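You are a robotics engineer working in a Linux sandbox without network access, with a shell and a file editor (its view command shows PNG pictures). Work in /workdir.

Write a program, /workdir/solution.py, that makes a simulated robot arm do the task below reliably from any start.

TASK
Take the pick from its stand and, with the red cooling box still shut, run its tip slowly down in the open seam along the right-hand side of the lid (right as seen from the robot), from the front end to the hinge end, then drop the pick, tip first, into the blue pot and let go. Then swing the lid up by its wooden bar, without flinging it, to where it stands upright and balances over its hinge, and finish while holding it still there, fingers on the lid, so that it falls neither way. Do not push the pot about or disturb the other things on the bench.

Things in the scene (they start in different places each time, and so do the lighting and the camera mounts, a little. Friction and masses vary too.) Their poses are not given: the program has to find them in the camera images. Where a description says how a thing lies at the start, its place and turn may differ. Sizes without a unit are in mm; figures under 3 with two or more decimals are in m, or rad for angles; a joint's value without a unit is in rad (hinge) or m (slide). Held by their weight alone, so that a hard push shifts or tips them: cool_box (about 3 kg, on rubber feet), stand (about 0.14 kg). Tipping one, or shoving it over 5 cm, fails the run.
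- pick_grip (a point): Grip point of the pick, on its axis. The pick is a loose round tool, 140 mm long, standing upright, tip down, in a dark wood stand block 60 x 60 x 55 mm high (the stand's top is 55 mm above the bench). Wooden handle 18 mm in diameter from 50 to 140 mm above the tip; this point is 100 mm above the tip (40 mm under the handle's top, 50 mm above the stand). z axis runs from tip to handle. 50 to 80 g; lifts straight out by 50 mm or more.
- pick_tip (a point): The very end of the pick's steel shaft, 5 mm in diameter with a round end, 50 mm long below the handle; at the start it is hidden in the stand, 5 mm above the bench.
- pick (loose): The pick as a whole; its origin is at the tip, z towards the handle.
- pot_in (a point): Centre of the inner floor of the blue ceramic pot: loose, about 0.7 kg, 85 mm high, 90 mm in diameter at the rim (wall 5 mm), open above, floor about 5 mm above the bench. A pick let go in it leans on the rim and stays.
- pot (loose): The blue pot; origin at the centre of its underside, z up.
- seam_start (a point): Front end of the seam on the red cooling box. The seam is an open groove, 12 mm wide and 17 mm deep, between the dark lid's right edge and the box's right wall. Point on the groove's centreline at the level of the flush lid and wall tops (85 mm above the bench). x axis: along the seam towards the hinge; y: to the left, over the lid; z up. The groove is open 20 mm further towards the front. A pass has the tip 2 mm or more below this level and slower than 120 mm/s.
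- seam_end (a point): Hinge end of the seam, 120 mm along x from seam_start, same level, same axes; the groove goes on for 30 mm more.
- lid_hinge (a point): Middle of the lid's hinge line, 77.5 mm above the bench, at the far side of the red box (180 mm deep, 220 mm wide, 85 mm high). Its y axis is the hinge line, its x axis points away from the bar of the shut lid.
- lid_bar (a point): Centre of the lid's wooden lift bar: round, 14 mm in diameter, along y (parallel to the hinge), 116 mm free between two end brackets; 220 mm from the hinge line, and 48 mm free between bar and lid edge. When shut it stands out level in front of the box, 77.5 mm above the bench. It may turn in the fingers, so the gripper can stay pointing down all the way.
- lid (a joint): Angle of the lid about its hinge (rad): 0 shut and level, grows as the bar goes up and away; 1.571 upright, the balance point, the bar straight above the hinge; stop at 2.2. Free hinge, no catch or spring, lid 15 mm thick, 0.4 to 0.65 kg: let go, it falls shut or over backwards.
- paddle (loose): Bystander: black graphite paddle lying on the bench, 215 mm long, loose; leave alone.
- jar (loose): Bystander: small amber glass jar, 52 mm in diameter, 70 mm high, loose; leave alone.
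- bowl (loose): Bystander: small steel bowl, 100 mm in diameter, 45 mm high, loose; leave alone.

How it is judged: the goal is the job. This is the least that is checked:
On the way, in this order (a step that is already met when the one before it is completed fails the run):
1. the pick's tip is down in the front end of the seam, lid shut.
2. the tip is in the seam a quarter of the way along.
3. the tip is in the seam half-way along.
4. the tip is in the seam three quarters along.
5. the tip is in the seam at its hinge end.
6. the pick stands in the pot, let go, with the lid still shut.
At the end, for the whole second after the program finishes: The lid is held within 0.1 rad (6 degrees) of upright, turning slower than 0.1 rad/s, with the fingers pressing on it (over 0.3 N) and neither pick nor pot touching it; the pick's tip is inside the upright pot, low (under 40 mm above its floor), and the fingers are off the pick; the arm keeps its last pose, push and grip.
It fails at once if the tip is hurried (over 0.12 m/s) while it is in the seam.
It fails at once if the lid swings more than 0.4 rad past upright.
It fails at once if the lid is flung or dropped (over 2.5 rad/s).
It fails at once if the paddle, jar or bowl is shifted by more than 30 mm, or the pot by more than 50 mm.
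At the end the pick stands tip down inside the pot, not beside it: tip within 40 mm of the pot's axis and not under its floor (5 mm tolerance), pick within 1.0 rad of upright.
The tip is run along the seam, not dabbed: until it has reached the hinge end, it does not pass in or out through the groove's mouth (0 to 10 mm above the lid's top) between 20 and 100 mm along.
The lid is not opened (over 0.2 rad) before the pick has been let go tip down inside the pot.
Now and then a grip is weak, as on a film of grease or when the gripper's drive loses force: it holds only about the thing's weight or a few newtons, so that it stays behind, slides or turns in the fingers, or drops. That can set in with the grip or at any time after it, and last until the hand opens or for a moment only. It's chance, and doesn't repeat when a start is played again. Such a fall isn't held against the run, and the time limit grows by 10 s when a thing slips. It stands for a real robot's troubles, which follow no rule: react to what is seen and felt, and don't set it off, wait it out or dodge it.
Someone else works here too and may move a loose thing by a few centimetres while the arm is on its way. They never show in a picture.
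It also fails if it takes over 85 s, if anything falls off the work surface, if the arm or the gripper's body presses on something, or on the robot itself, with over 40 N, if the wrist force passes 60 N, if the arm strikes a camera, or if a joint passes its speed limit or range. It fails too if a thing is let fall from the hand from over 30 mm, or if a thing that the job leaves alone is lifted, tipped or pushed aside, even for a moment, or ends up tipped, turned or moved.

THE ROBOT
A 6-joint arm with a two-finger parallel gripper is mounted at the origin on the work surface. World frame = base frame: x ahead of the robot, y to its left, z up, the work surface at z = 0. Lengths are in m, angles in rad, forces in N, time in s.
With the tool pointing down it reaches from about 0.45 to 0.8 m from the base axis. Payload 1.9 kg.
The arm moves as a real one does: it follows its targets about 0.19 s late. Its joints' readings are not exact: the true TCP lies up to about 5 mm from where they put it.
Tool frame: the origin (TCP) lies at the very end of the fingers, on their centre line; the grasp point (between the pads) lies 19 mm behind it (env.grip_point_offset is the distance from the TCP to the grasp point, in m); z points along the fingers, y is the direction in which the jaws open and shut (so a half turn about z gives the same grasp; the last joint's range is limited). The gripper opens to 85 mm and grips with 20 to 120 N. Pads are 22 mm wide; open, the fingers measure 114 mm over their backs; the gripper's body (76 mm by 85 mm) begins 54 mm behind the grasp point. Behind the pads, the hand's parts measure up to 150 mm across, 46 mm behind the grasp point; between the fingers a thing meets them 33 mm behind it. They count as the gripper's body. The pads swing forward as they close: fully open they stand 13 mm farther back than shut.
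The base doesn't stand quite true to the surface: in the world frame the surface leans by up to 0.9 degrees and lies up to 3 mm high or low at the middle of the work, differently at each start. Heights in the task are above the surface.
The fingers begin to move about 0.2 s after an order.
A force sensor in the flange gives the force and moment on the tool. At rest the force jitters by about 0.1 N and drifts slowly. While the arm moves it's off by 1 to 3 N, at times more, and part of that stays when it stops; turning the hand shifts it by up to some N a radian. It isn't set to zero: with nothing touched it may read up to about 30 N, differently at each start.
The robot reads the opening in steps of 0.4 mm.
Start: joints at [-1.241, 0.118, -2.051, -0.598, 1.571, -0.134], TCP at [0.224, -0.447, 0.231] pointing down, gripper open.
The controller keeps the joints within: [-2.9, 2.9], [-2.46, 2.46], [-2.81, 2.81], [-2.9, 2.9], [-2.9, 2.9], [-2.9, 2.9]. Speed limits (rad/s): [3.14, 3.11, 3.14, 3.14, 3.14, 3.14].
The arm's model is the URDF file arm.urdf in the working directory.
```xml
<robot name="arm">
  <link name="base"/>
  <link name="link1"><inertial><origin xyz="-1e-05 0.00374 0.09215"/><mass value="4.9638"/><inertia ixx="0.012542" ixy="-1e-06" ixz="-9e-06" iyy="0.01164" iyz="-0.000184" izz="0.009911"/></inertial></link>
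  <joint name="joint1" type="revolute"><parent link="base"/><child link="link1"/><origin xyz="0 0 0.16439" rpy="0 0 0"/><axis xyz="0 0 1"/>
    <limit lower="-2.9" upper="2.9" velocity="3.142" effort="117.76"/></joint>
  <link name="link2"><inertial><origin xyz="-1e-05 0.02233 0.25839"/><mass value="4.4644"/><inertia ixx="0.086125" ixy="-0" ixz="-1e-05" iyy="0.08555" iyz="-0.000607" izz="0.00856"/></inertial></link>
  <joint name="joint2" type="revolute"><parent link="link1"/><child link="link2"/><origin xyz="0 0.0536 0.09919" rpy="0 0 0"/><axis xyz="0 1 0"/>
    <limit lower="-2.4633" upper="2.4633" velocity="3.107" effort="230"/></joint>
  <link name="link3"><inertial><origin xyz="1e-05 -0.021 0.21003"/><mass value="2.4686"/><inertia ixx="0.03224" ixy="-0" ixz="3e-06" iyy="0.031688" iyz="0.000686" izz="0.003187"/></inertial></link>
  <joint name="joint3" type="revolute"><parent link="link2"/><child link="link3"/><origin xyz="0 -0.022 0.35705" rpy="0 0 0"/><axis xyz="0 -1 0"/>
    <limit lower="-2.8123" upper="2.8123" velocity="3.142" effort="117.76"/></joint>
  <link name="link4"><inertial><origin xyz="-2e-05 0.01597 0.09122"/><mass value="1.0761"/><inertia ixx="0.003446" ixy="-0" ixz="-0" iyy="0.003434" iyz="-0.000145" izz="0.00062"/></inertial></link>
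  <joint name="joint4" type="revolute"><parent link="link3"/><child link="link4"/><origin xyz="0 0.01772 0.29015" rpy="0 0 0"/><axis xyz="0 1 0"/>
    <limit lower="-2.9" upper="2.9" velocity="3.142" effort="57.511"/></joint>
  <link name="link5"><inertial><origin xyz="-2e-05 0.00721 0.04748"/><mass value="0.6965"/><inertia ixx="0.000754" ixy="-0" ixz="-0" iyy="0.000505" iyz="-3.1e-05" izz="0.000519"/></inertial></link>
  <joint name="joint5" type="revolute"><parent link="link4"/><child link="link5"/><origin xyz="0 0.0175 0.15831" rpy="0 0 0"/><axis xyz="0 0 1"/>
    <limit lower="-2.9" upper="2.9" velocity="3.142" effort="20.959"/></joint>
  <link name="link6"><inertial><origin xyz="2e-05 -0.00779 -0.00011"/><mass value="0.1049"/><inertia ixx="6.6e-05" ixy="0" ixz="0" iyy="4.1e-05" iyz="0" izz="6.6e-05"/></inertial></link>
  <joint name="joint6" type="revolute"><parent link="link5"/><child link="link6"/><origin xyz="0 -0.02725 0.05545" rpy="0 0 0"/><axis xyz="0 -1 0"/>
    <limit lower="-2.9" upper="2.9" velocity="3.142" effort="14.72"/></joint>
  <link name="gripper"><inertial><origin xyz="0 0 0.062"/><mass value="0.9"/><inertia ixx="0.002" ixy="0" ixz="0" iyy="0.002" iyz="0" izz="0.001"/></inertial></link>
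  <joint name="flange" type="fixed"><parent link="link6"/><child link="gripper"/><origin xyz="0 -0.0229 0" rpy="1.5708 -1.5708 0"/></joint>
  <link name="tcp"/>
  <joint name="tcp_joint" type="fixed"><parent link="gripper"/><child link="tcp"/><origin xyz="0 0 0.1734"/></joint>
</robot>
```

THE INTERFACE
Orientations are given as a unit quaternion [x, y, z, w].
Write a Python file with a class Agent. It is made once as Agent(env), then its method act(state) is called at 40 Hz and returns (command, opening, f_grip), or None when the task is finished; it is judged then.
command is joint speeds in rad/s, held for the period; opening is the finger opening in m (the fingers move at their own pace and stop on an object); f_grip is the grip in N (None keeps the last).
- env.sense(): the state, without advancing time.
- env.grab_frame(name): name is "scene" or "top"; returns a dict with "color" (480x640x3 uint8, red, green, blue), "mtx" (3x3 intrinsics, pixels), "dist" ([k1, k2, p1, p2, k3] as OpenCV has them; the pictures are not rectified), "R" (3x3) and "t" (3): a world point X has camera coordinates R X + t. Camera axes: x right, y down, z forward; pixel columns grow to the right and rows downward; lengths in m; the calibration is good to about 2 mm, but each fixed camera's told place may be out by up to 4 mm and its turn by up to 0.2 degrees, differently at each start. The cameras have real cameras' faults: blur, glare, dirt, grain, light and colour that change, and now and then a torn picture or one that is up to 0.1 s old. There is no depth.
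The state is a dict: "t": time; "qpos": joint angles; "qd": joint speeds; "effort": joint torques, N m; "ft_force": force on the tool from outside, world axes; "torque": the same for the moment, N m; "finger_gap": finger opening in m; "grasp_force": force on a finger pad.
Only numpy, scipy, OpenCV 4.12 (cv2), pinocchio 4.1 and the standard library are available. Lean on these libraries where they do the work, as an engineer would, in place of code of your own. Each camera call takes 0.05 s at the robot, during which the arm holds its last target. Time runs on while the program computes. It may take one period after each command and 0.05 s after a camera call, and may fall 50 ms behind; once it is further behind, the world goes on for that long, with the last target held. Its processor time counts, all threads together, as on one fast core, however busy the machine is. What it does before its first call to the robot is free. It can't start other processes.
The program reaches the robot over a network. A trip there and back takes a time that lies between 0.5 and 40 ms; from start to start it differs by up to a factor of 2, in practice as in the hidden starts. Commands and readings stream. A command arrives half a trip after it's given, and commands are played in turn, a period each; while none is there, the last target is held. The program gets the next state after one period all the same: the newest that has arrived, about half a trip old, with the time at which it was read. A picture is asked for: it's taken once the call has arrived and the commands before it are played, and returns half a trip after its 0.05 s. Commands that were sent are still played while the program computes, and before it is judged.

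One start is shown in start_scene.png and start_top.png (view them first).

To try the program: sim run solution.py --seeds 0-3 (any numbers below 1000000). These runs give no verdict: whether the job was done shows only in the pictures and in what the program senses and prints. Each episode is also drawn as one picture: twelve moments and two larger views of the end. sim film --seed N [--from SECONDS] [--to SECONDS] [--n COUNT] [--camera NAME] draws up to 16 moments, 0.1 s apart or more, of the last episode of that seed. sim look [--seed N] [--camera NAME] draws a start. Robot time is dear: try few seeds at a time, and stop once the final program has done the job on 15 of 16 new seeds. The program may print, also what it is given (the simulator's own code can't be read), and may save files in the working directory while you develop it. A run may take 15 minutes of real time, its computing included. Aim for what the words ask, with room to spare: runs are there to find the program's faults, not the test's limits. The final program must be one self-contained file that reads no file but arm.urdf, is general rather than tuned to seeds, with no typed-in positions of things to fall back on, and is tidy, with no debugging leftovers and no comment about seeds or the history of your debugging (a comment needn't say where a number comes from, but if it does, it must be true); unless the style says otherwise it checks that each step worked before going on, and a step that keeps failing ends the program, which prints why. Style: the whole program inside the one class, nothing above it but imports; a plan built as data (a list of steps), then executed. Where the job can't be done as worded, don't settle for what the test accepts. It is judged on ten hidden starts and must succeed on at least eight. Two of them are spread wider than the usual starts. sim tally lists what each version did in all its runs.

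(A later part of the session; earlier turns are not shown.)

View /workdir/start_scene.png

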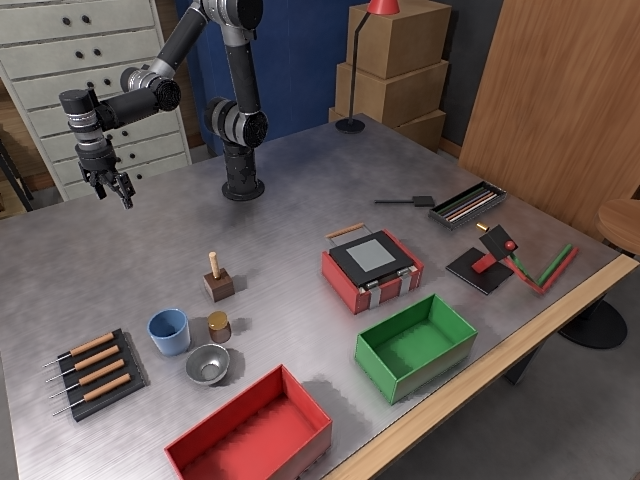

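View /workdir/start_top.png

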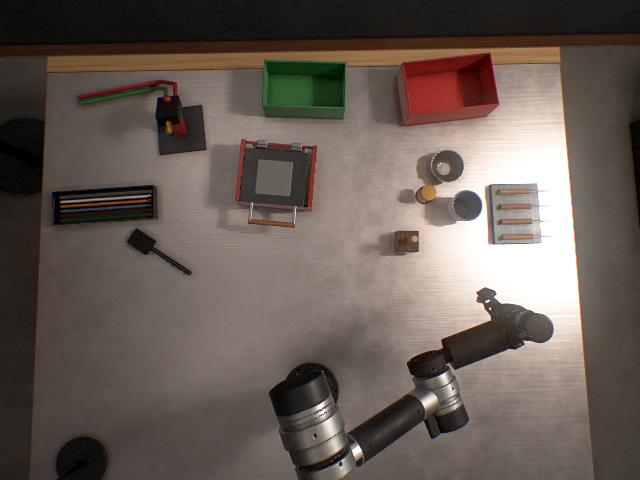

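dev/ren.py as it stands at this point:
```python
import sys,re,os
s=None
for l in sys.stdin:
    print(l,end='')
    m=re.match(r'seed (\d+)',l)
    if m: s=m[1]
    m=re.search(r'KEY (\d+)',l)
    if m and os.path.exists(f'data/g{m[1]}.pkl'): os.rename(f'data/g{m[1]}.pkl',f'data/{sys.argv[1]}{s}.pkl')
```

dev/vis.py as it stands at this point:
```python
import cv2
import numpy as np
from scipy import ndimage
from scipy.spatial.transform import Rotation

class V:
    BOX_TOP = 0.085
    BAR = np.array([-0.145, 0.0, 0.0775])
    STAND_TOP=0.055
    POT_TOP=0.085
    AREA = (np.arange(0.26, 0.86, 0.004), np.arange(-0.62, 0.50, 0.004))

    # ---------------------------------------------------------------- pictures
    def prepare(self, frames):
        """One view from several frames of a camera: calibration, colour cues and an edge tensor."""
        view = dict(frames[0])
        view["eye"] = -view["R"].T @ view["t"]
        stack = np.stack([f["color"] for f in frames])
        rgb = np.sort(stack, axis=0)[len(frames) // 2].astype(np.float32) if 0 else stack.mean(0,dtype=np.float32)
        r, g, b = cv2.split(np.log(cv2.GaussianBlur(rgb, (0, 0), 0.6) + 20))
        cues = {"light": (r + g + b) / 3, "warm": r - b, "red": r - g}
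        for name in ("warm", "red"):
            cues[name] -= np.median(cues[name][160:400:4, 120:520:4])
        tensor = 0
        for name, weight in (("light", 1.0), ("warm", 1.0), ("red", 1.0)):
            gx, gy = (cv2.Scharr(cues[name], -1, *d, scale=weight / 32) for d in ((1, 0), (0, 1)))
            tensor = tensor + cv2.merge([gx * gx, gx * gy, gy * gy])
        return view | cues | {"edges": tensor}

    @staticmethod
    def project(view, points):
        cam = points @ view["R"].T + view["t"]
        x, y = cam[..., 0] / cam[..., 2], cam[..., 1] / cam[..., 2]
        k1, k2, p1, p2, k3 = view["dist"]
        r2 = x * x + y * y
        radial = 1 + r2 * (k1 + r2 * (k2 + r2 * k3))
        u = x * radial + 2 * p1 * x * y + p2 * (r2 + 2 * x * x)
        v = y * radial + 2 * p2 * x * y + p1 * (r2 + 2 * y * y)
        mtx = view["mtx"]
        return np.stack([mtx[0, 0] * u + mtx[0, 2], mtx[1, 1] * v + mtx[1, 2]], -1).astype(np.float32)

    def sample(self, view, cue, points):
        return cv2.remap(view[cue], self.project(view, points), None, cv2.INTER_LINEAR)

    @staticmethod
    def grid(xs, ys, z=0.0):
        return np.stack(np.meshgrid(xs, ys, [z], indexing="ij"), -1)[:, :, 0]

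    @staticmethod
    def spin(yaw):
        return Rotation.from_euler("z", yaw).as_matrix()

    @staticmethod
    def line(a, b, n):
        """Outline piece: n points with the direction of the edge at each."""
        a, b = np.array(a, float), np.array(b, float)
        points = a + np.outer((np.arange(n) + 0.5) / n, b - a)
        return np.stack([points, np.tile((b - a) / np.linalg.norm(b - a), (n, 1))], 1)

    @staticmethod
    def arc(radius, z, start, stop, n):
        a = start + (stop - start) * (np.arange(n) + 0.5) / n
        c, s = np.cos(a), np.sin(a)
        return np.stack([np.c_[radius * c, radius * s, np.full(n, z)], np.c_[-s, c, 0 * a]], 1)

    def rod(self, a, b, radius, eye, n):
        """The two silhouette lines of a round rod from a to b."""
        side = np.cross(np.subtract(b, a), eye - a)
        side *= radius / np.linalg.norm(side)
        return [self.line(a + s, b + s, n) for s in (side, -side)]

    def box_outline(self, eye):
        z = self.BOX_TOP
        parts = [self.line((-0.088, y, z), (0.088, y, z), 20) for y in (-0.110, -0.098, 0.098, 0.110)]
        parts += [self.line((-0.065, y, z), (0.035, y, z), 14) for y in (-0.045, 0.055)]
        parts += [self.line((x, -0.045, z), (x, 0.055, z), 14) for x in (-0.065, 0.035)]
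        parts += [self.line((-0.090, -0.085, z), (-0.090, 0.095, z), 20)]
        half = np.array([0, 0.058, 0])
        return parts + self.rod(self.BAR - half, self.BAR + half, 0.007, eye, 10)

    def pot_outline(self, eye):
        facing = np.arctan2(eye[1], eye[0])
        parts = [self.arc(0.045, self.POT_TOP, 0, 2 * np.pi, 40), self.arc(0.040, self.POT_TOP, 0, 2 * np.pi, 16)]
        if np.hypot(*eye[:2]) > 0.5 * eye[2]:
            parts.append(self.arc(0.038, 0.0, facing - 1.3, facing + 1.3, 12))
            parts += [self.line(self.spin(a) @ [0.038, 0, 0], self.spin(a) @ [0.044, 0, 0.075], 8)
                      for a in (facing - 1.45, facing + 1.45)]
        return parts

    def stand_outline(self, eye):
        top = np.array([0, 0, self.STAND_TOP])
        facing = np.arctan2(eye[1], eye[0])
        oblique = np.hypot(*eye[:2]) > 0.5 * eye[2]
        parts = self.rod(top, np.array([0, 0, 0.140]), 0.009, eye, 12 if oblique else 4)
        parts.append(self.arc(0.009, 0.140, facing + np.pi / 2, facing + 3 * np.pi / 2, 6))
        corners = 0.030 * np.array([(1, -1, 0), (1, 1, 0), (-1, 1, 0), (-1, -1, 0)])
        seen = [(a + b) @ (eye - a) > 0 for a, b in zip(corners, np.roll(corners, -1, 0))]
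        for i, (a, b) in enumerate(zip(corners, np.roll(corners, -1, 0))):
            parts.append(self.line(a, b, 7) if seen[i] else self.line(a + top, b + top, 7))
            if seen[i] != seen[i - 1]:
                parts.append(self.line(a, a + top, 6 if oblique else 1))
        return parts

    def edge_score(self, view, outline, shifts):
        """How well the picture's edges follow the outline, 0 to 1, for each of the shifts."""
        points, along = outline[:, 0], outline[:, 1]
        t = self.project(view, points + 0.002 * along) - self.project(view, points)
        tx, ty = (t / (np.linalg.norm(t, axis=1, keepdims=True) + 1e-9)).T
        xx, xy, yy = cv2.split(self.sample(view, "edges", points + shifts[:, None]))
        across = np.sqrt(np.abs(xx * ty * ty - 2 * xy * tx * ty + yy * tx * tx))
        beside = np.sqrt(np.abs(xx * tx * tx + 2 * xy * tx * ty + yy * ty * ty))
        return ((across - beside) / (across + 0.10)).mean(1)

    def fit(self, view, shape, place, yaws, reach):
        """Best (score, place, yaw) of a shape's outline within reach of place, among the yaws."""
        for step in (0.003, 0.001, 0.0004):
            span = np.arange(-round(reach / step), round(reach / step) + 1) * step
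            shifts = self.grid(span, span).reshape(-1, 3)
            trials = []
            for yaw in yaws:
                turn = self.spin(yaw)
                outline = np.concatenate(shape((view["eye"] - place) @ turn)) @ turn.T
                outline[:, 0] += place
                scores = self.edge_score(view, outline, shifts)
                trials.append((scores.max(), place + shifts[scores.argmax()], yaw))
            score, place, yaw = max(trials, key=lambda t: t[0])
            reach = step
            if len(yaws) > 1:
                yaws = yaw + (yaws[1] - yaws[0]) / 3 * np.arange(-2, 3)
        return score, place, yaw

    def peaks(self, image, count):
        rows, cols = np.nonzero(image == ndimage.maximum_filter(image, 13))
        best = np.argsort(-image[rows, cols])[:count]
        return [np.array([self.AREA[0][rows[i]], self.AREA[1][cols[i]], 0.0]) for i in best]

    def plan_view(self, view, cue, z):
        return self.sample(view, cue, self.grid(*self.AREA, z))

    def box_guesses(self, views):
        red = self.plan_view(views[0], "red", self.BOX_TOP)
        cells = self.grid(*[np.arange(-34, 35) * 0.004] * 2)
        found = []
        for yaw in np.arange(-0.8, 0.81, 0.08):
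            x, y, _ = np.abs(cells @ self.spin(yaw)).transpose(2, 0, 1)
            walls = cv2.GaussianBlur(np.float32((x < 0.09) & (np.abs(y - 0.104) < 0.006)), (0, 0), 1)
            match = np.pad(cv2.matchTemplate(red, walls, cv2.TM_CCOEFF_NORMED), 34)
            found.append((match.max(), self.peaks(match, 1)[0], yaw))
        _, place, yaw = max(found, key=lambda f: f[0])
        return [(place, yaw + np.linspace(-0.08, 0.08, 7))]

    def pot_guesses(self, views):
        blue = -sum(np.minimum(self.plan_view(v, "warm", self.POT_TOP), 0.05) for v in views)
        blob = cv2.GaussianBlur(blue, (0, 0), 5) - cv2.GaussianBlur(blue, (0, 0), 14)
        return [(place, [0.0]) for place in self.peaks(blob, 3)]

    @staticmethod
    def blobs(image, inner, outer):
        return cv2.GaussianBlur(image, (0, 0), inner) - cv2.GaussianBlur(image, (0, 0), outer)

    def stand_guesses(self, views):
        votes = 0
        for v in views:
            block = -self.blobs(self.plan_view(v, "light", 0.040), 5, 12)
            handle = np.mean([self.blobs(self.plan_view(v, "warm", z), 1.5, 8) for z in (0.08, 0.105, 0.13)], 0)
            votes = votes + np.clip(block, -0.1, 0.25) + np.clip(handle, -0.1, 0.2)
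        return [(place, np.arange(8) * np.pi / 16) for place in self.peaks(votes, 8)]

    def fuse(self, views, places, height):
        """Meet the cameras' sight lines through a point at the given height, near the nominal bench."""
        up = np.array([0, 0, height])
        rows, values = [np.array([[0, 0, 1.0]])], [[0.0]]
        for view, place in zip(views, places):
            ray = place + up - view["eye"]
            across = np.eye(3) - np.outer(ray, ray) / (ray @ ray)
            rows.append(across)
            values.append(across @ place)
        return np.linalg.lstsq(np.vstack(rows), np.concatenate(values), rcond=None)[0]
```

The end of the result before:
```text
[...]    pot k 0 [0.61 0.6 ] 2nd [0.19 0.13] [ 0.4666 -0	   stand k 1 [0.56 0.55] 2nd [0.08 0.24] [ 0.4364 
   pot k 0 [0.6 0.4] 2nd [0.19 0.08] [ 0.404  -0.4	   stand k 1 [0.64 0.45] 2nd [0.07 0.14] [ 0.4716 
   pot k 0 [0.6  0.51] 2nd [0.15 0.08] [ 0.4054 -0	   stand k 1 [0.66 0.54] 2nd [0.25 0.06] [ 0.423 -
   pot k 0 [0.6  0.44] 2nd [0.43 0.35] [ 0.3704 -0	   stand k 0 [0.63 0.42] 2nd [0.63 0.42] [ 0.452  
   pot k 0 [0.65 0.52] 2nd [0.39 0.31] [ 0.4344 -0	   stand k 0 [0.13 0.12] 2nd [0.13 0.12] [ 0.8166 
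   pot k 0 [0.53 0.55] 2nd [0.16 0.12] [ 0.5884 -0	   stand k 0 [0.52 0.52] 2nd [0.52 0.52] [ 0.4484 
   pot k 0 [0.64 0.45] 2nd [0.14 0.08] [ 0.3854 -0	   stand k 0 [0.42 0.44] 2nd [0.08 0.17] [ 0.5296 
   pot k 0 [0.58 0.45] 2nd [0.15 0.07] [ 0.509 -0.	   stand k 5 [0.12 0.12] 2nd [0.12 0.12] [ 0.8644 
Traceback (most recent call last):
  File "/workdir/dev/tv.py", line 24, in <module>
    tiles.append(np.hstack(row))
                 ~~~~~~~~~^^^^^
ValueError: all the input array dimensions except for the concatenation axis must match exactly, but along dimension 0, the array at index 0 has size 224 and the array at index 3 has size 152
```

```bash
cd /workdir/dev; sed -i 's/np.clip(block, -0.1, 0.25) + np.clip(handle, -0.1, 0.2)/np.tanh(block \/ 0.25) + np.tanh(handle \/ 0.15)/; s/0\.038/0.035/g' vis.py; python tv.py | grep -E "stand|pot" | cut -c1-50 | paste - -
```

```text
   pot k 0 [0.64 0.52] 2nd [0.17 0.16] [ 0.5124 -0	   stand k 0 [0.59 0.49] 2nd [0.14 0.19] [ 0.44  -
   pot k 0 [0.61 0.58] 2nd [0.16 0.11] [ 0.4734 -0	   stand k 0 [0.49 0.46] 2nd [0.18 0.15] [ 0.472  
   pot k 0 [0.59 0.45] 2nd [0.12 0.11] [ 0.577 -0.	   stand k 1 [0.59 0.47] 2nd [0.14 0.17] [ 0.3786 
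   pot k 0 [0.62 0.48] 2nd [0.19 0.09] [ 0.5546 -0	   stand k 1 [0.55 0.42] 2nd [0.12 0.19] [ 0.376 -
   pot k 0 [0.64 0.56] 2nd [0.19 0.1 ] [ 0.4316 -0	   stand k 0 [0.63 0.53] 2nd [0.08 0.26] [ 0.524 -
   pot k 0 [0.61 0.44] 2nd [0.16 0.11] [ 0.4176 -0	   stand k 0 [0.63 0.49] 2nd [0.12 0.19] [ 0.526 -
   pot k 0 [0.61 0.62] 2nd [0.19 0.13] [ 0.4666 -0	   stand k 0 [0.56 0.55] 2nd [0.08 0.24] [ 0.4364 
   pot k 0 [0.6  0.41] 2nd [0.19 0.07] [ 0.404  -0	   stand k 1 [0.64 0.45] 2nd [0.15 0.08] [ 0.4716 
   pot k 0 [0.6  0.53] 2nd [0.15 0.07] [ 0.4054 -0	   stand k 0 [0.66 0.54] 2nd [0.25 0.06] [ 0.423 -
   pot k 0 [0.6  0.47] 2nd [0.43 0.35] [ 0.3704 -0	   stand k 1 [0.63 0.42] 2nd [0.11 0.23] [ 0.452  
   pot k 0 [0.65 0.54] 2nd [0.39 0.31] [ 0.4344 -0	   stand k 1 [0.61 0.44] 2nd [0.19 0.11] [ 0.4556 
   pot k 0 [0.53 0.58] 2nd [0.16 0.13] [ 0.5884 -0	   stand k 0 [0.52 0.52] 2nd [0.13 0.17] [ 0.4484 
   pot k 0 [0.64 0.46] 2nd [0.14 0.07] [ 0.3854 -0	   stand k 0 [0.42 0.44] 2nd [0.08 0.17] [ 0.5296 
   pot k 0 [0.58 0.45] 2nd [0.15 0.08] [ 0.509 -0.	   stand k 1 [0.59 0.41] 2nd [0.14 0.15] [ 0.4724 
   pot k 0 [0.58 0.41] 2nd [0.17 0.09] [ 0.5086 -0	   stand k 1 [0.45 0.42] 2nd [0.15 0.19] [ 0.598  
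   pot k 0 [0.59 0.38] 2nd [0.19 0.08] [ 0.4184 -0	   stand k 1 [0.56 0.45] 2nd [0.18 0.12] [ 0.5224 
   pot k 0 [0.59 0.39] 2nd [0.13 0.11] [ 0.535  -0	   stand k 0 [0.48 0.37] 2nd [0.1  0.16] [ 0.4276 
   pot k 0 [0.61 0.47] 2nd [0.18 0.14] [ 0.5574 -0	   stand k 0 [0.58 0.44] 2nd [0.19 0.15] [ 0.577  
   pot k 0 [0.64 0.54] 2nd [0.19 0.11] [ 0.5296 -0	   stand k 2 [0.55 0.52] 2nd [0.07 0.26] [ 0.362 -
   pot k 0 [0.53 0.48] 2nd [0.17 0.11] [ 0.46  -0.	   stand k 0 [0.53 0.42] 2nd [0.15 0.16] [ 0.383
```

```bash
cd /workdir/dev; cat > ex.py <<'E'
import pinocchio as pin, pickle
class Agent(V):
    DT=0.025
    def __init__(self, env):
        self.env=env
        self.model=pin.buildModelFromUrdf('arm.urdf'); self.data=self.model.createData(); self.tcp=self.model.getFrameId('tcp')
        self.state=env.sense(); self.q=self.state['qpos'].copy()
        self.opening,self.grip=0.085,60.
        self.pos,self.rot=self.fk(self.q)
        self.log=[];self.tag='';self.pics=[]
        self.job=self.run()
    def fk(self,q):
        pin.framesForwardKinematics(self.model,self.data,q);m=self.data.oMf[self.tcp];return m.translation.copy(),m.rotation.copy()
    def ik(self,pos,rot,q):
        for _ in range(20):
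            p,r=self.fk(q);e=np.r_[pos-p,pin.log3(rot@r.T)]
            if np.abs(e).max()<1e-6:break
            J=pin.computeFrameJacobian(self.model,self.data,q,self.tcp,pin.LOCAL_WORLD_ALIGNED)
            q=q+J.T@np.linalg.solve(J@J.T+1e-5*np.eye(6),e)
        return q
    def act(self,st):
        self.state=st;self.here=self.fk(st['qpos'])[0]
        try: next(self.job)
        except StopIteration:
            k=int(abs(self.pics[0][1]['t'][0])*1e7);print('KEY',k);pickle.dump((self.log,self.pics),open(f'data/g{k}.pkl','wb'));return None
        qd=np.clip((self.ik(self.pos,self.rot,self.q)-self.q)/self.DT,-2.5,2.5);self.q=self.q+qd*self.DT
        self.log.append(dict(st,tag=self.tag,cmd=self.pos.copy(),here=self.here,qc=self.q))
        return qd,self.opening,self.grip
    def wait(self,t):
        for _ in range(round(t/self.DT)):yield
    def move(self,pos,rot=None,speed=.3):
        p0,r0=self.pos,self.rot;w=pin.log3((r0 if rot is None else rot)@r0.T);d=np.linalg.norm(pos-p0)
        T=max(1.875*d/speed,1.875*np.linalg.norm(w)/1.5,np.sqrt(5.8*d/1.),.2);n=int(T/self.DT)+1
        for i in range(1,n+1):
            s=i/n;s=s**3*(10-15*s+6*s*s);self.pos=p0+s*(pos-p0);self.rot=pin.exp3(s*w)@r0;yield
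    def down(self,yaw):
        R=[self.spin(yaw+k)@np.diag([1,-1,-1.]) for k in(0,np.pi)]
        return max(R,key=lambda r:np.trace(r.T@self.rot))
    def look(self,c,n=3):
        fr=[self.env.grab_frame(c) for _ in range(n)]
        self.pics.append((self.tag+c,dict(fr[0],color=np.mean([f['color'] for f in fr],0).astype('u1'),q=self.state['qpos'])))
        return self.prepare(fr)
    def probe(self,d,dist,v,th):
        yield from self.wait(.5)
        F=[]
        for _ in range(6): F.append(self.state['ft_force']);yield
        F0=np.mean(F,0);p0=self.pos
        while (self.pos-p0)@d<dist:
            self.pos=self.pos+d*v*self.DT;yield
            if -(self.state['ft_force']-F0)@d>th:break
        hit=self.here.copy();print(self.tag,'hit',hit,self.pos-hit,self.state['ft_force']-F0)
        self.pos=self.pos+d*((hit-self.pos)@d)
        yield from self.wait(.6)
        return hit
    def run(self):
        np.set_printoptions(precision=4,suppress=True)
        views=[self.look(c) for c in('top','scene')];o={}
        for nm,h in(('box',.085),('pot',.085),('stand',.08)):
            shape=getattr(self,nm+'_outline')
            f=max(([self.fit(w,shape,p,y,.018) for w in views] for p,y in getattr(self,nm+'_guesses')(views)),key=lambda f:f[0][0]+f[1][0])
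            o[nm]=(self.fuse(views,[x[1] for x in f],h),f[0][2],f[1][1]);print(nm,o[nm])
        Z=np.array([0,0,1.]);yield
        p=o['stand'][0];self.tag='topick';self.opening=.06
        sight=views[1]['eye']-p
        yield from self.move(p+Z*.175,self.down(np.arctan2(sight[1],sight[0])));yield from self.wait(.5)
        v=self.look('scene');self.look('top',1);f=self.fit(v,self.stand_outline,o['stand'][2],np.arange(8)*np.pi/16,.06);print('re',f[0],f[1]-o['stand'][2]);p=p+f[1]-o['stand'][2]
        yield from self.move(p+Z*.175);self.tag='desc'
        L=.118-.0187
        yield from self.move(p+Z*L,speed=.12);yield from self.wait(.4);self.look('scene')
        self.tag='close';self.opening=0;yield from self.wait(1.5);self.look('scene')
        self.tag='lift';yield from self.move(p+Z*(L+.125),speed=.2);yield from self.wait(.6);self.look('scene');self.look('top',1)
        b,yaw,_=o['box'];B=self.spin(yaw);W=lambda x,y,z:b+B@[x,y,z]
        self.tag='tobox';yield from self.move(W(-.065,-.065,L+.125),self.down(yaw));yield from self.move(W(-.065,-.065,L+.1));yield from self.wait(.4);self.look('scene');self.look('top',1)
        self.tag='pz';h=yield from self.probe(-Z,.03,.010,3);top=(h-b)[2];print('top',top-L)
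        self.tag='toy';yield from self.move(W(-.065,-.065,top+.012));yield from self.move(W(-.065,-.128,top+.012));yield from self.move(W(-.065,-.128,top-.009))
        self.tag='py';h=yield from self.probe(B[:,1],.03,.010,3);y=((h-b)@B)[1];print('wall',y+.1125)
        self.tag='toseam';yield from self.move(W(-.065,y-.005,top-.009));yield from self.move(W(-.065,y-.005,top+.012));y+=.0205
        yield from self.move(W(-.076,y,top+.012));yield from self.wait(.3)
        self.tag='in';yield from self.move(W(-.076,y,top-.009),speed=.04);yield from self.wait(.4);self.look('scene')
        self.tag='run';yield from self.move(W(.06,y,top-.009),speed=.05);yield from self.wait(.4)
        self.tag='gl';h=yield from self.probe(B[:,1],.01,.005,2);print('left',((h-b)@B)[1]-y)
        self.tag='gr';h=yield from self.probe(-B[:,1],.015,.005,2);print('right',((h-b)@B)[1]-y)
        self.tag='out';yield from self.move(W(.06,y,top-.009));yield from self.move(W(.06,y,top+.04),speed=.06)
        p=o['pot'][0];self.tag='topot';yield from self.move(p+Z*(L+.125));yield from self.wait(.5)
        v=self.look('scene');f=self.fit(v,self.pot_outline,o['pot'][2],[0.],.06);print('re',f[0],f[1]-o['pot'][2]);p=p+f[1]-o['pot'][2]
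        yield from self.move(p+Z*(L+.125));yield from self.move(p+Z*(top-.085+.02),speed=.15)
        self.tag='pp';h=yield from self.probe(-Z,.03,.010,3);print('floor',h[2]-p[2]-top+.085)
        self.tag='open';self.opening=.05;yield from self.wait(1.2);yield from self.move(self.pos+Z*.1);yield from self.wait(.5);self.look('scene')
        self.tag='tobar';self.opening=.05;zb=.0775-.0187-.005
        yield from self.move(W(-.145,0,.19),self.down(yaw+np.pi/2));yield from self.wait(.4);self.look('scene');self.look('top')
        yield from self.move(W(-.145,0,zb),speed=.15);yield from self.wait(.5)
        self.tag='cb';F0=self.state['ft_force'];self.opening=0;self.grip=40.
        for i in range(70):
            f=(self.state['ft_force']-F0)@B[:,0];self.pos=self.pos+B[:,0]*np.clip(.0008*f,-.015,.015)*self.DT;yield
        print('bar',(self.pos-W(-.145,0,zb))@B)
        self.tag='swing';H=self.pos+.22*B[:,0];n=240;r=.22
        for i in range(1,n+41):
            s=min(i/n,1);a=np.pi/2*s*s*(3-2*s);u=B@[-np.cos(a),0,np.sin(a)]
            f=(self.state['ft_force']-F0)@u;f=np.sign(f)*max(abs(f)-2,0);r+=np.clip(.0008*f,-.015,.015)*self.DT
            self.pos=H+r*u;yield
        print('r',r,self.state['ft_force']-F0);self.look('scene');self.look('top')
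E
cat vis.py ex.py > ex1.py; cd ..; time sim run dev/ex1.py --seeds 0-2 | python dev/ren.py e; ls pics
```

```text
seed 0: ran (58.98 s, 0.21 s of it while the program computed)
  peaks (forces smoothed over 0.04 s; joint_speed as a share of its limit): {'wrist_N': 19.34, 'joint_speed': 0.31}
  printed:
    box (array([0.6124, 0.0176, 0.0013]), np.float64(-0.24592592592592624), array([0.6096, 0.02  , 0.    ]))
    pot (array([ 0.5114, -0.2408,  0.0013]), 0.0, array([ 0.5084, -0.239 ,  0.    ]))
    stand (array([ 0.4396, -0.4414,  0.0007]), np.float64(0.28361600344907856), array([ 0.4376, -0.4414,  0.    ]))
    re 0.5018136 [0. 0. 0.]
    pz hit [ 0.534  -0.0297  0.1836] [-0.0005  0.0001 -0.0027] [-0.6008 -0.3904  3.05  ]
    top 0.08298119163448783
    py hit [ 0.5225 -0.076   0.1754] [ 0.      0.0025 -0.0008] [-0.8278 -3.4019 -0.3137]
    wall -0.00016930824076834272
    gl hit [ 0.6494 -0.0832  0.1752] [ 0.      0.0018 -0.0006] [-0.3335 -2.2054 -0.2321]
    left 0.0033956460527336946
    gr hit [ 0.6494 -0.0835  0.1752] [-0.0011 -0.0023 -0.0006] [ 0.2269  2.006  -0.2274]
    right 0.003050998756447182
    re 0.5218924 [ 0.0024 -0.0004  0.    ]
    pp hit [ 0.5143 -0.2415  0.1024] [-0.0005  0.0003 -0.0028] [-0.8675  1.06    3.655 ]
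    floor 0.0037889349191131266
    bar [-0.0006 -0.      0.    ]
    r 0.22847178529646772 [-4.6272 -8.6907  1.7065]
    KEY 429295
seed 1: ran (60.13 s, 0.22 s of it while the program computed)
  peaks (forces smoothed over 0.04 s; joint_speed as a share of its limit): {'wrist_N': 12.94, 'joint_speed': 0.29}
  printed:
    box (array([ 0.6139,  0.108 , -0.0029]), np.float64(0.22518518518518474), array([0.62 , 0.102, 0.   ]))
    pot (array([ 0.4745, -0.2139, -0.0025]), 0.0, array([ 0.48 , -0.218,  0.   ]))
    stand (array([ 0.4731, -0.4786, -0.0017]), np.float64(-0.08726646259971647), array([ 0.4764, -0.481 ,  0.    ]))
    re 0.516686 [0.     0.0004 0.    ]
    pz hit [0.5657 0.0301 0.1759] [-0.0006 -0.     -0.003 ] [-0.9197 -0.0501  3.8016]
    top 0.0794846064691836
    py hit [ 0.5765 -0.0186  0.1675] [-0.0008  0.0024 -0.0006] [ 0.2855 -3.2788 -0.8818]
    wall -0.0025033965617354964
    gl hit [0.693  0.0324 0.1668] [-0.0006  0.0018  0.0001] [ 0.6278 -2.2094  0.8197]
    left 0.0031245384110936275
    gr hit [0.6931 0.0323 0.1675] [ 0.0002 -0.0022 -0.0006] [-0.3987  2.0929  0.4369]
    right 0.0030250237466673408
    re 0.5750551 [0.0008 0.0004 0.    ]
    pp hit [ 0.4758 -0.2138  0.0975] [-0.0005  0.0003 -0.0027] [-0.5082  0.5124  4.2444]
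    floor 0.006189771265999025
    bar [-0.0019 -0.      0.    ]
    r 0.22693287863570497 [-1.4487 -4.7643  1.7601]
    KEY 554500
seed 2: stopped at 48.09 s: the force at the wrist passed 60 N (48.09 s, 0.22 s of it while the program computed)
  peaks (forces smoothed over 0.04 s; joint_speed as a share of its limit): {'wrist_N': 60.43, 'joint_speed': 0.31}; upsets: ['cool_box was moved 19 mm at 46.3 s']
  printed:
    box (array([0.5806, 0.0869, 0.0019]), np.float64(-0.21037037037037068), array([0.576 , 0.0896, 0.    ]))
    pot (array([ 0.5746, -0.17  ,  0.002 ]), 0.0, array([ 0.5694, -0.169 ,  0.    ]))
    stand (array([ 0.3775, -0.2715,  0.0013]), np.float64(1.3308135546456763), array([ 0.3738, -0.2704,  0.    ]))
    re 0.4717402 [0. 0. 0.]
    pz hit [0.5041 0.0368 0.1846] [-0.0006  0.0001 -0.0029] [-1.1226 -0.0139  4.0081]
    top 0.08336023532723408
    py hit [ 0.494  -0.0099  0.1762] [-0.      0.0023 -0.0006] [-0.7288 -3.3655  0.0478]
    wall -0.00026712039515866537
    gl hit [ 0.6212 -0.0124  0.1761] [ 0.      0.0018 -0.0005] [-0.1193 -2.1353 -0.0086]
    left 0.003625022795662153
    gr hit [ 0.6213 -0.0126  0.1761] [-0.0009 -0.0018 -0.0005] [0.6654 2.1828 0.3842]
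    right 0.003471410043247025
    re 0.4501784 [0. 0. 0.]
    pp hit [ 0.5751 -0.1702  0.1035] [-0.0005  0.0003 -0.0028] [-0.7938  0.3144  3.8076]
    floor 0.0038192065323000707
seed 0 drawn, picture: /workdir/pics/film_23_0.png
seed 1 drawn, picture: /workdir/pics/film_23_1.png
seed 2 drawn, picture: /workdir/pics/film_23_2.png
3 run
film_23_0.png
film_23_1.png
film_23_2.png
look_1.png
m_scene0.png
m_scene1.png
m_top0.png
m_top1.png
z.png
z2.png

real	3m36.446s
user	0m0.122s
sys	0m0.047s
```

View /workdir/pics/film_23_2.png

```bash
cd /workdir/dev; python -c "import matplotlib" ; cat > pl.py <<'E'
import pickle,sys,numpy as np,cv2
def plot(log,t0,t1,out):
    L=[l for l in log if t0<=l['t']<=t1];t=np.array([l['t'] for l in L]);W=1800
    g=lambda k:np.array([l[k] for l in L]).reshape(len(L),-1)
    pan=[('F',g('ft_force')-g('ft_force')[0]),('M',g('torque')-g('torque')[0]),('cmd-here mm',np.clip((g('cmd')-g('here'))*1e3,-6,6)),('z',g('here')[:,2:]*1e3),('gap,grasp',np.c_[g('finger_gap')*1e3,g('grasp_force')])]
    ims=[];X=lambda t_:((t_-t[0])/(t[-1]-t[0])*(W-70)+60)
    for nm,y in pan:
        H=420 if nm=='F' else 200
        im=np.full((H,W,3),255,'u1');lo,hi=y.min(),y.max()+1e-6;Y=lambda v:H-10-(v-lo)/(hi-lo)*(H-20)
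        for v in np.linspace(lo,hi,7 if nm=='F' else 4): cv2.line(im,(60,int(Y(v))),(W,int(Y(v))),(220,)*3);cv2.putText(im,f'{v:.2f}',(0,int(Y(v))+4),0,.4,(0,0,0))
        for i in range(len(L)):
            if i==0 or L[i]['tag']!=L[i-1]['tag']: cv2.line(im,(int(X(t[i])),0),(int(X(t[i])),H),(180,)*3);cv2.putText(im,f"{L[i]['tag'][:9]} {t[i]:.1f}" if nm=='F' else '',(int(X(t[i])),12+12*(i%4)),0,.4,(0,0,0))
        for k in range(y.shape[1]): cv2.polylines(im,[np.c_[X(t),Y(y[:,k])].astype('i4')],False,[(0,0,255),(0,160,0),(255,0,0)][k],1,cv2.LINE_AA)
        cv2.putText(im,nm,(70,H-15),0,.5,(0,0,0));ims.append(im)
    cv2.imwrite(out,np.vstack(ims))
if __name__=='__main__':
    log,pics=pickle.load(open(f'/workdir/data/{sys.argv[1]}.pkl','rb'));plot(log,float(sys.argv[2]),float(sys.argv[3]),'/workdir/pics/'+(sys.argv[4] if len(sys.argv)>4 else 'p')+'.png')
E
python pl.py e0 0 99; python pl.py e1 0 99 p2
```

View /workdir/pics/p.png

View /workdir/pics/p2.png

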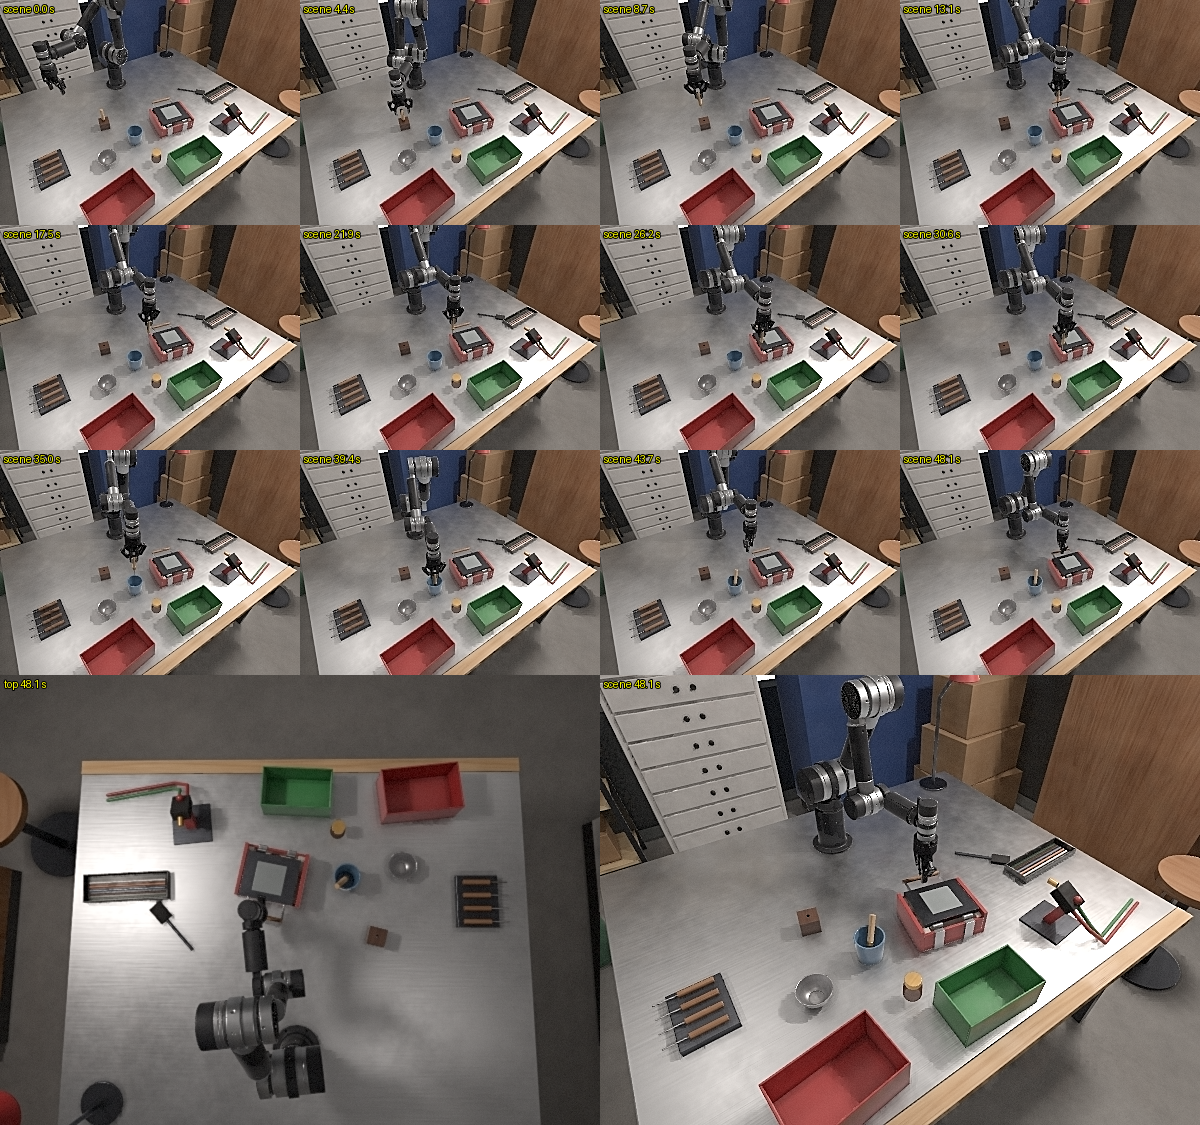

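```text
Traceback (most recent call last):
  File "<string>", line 1, in <module>
    import matplotlib
ModuleNotFoundError: No module named 'matplotlib'
```

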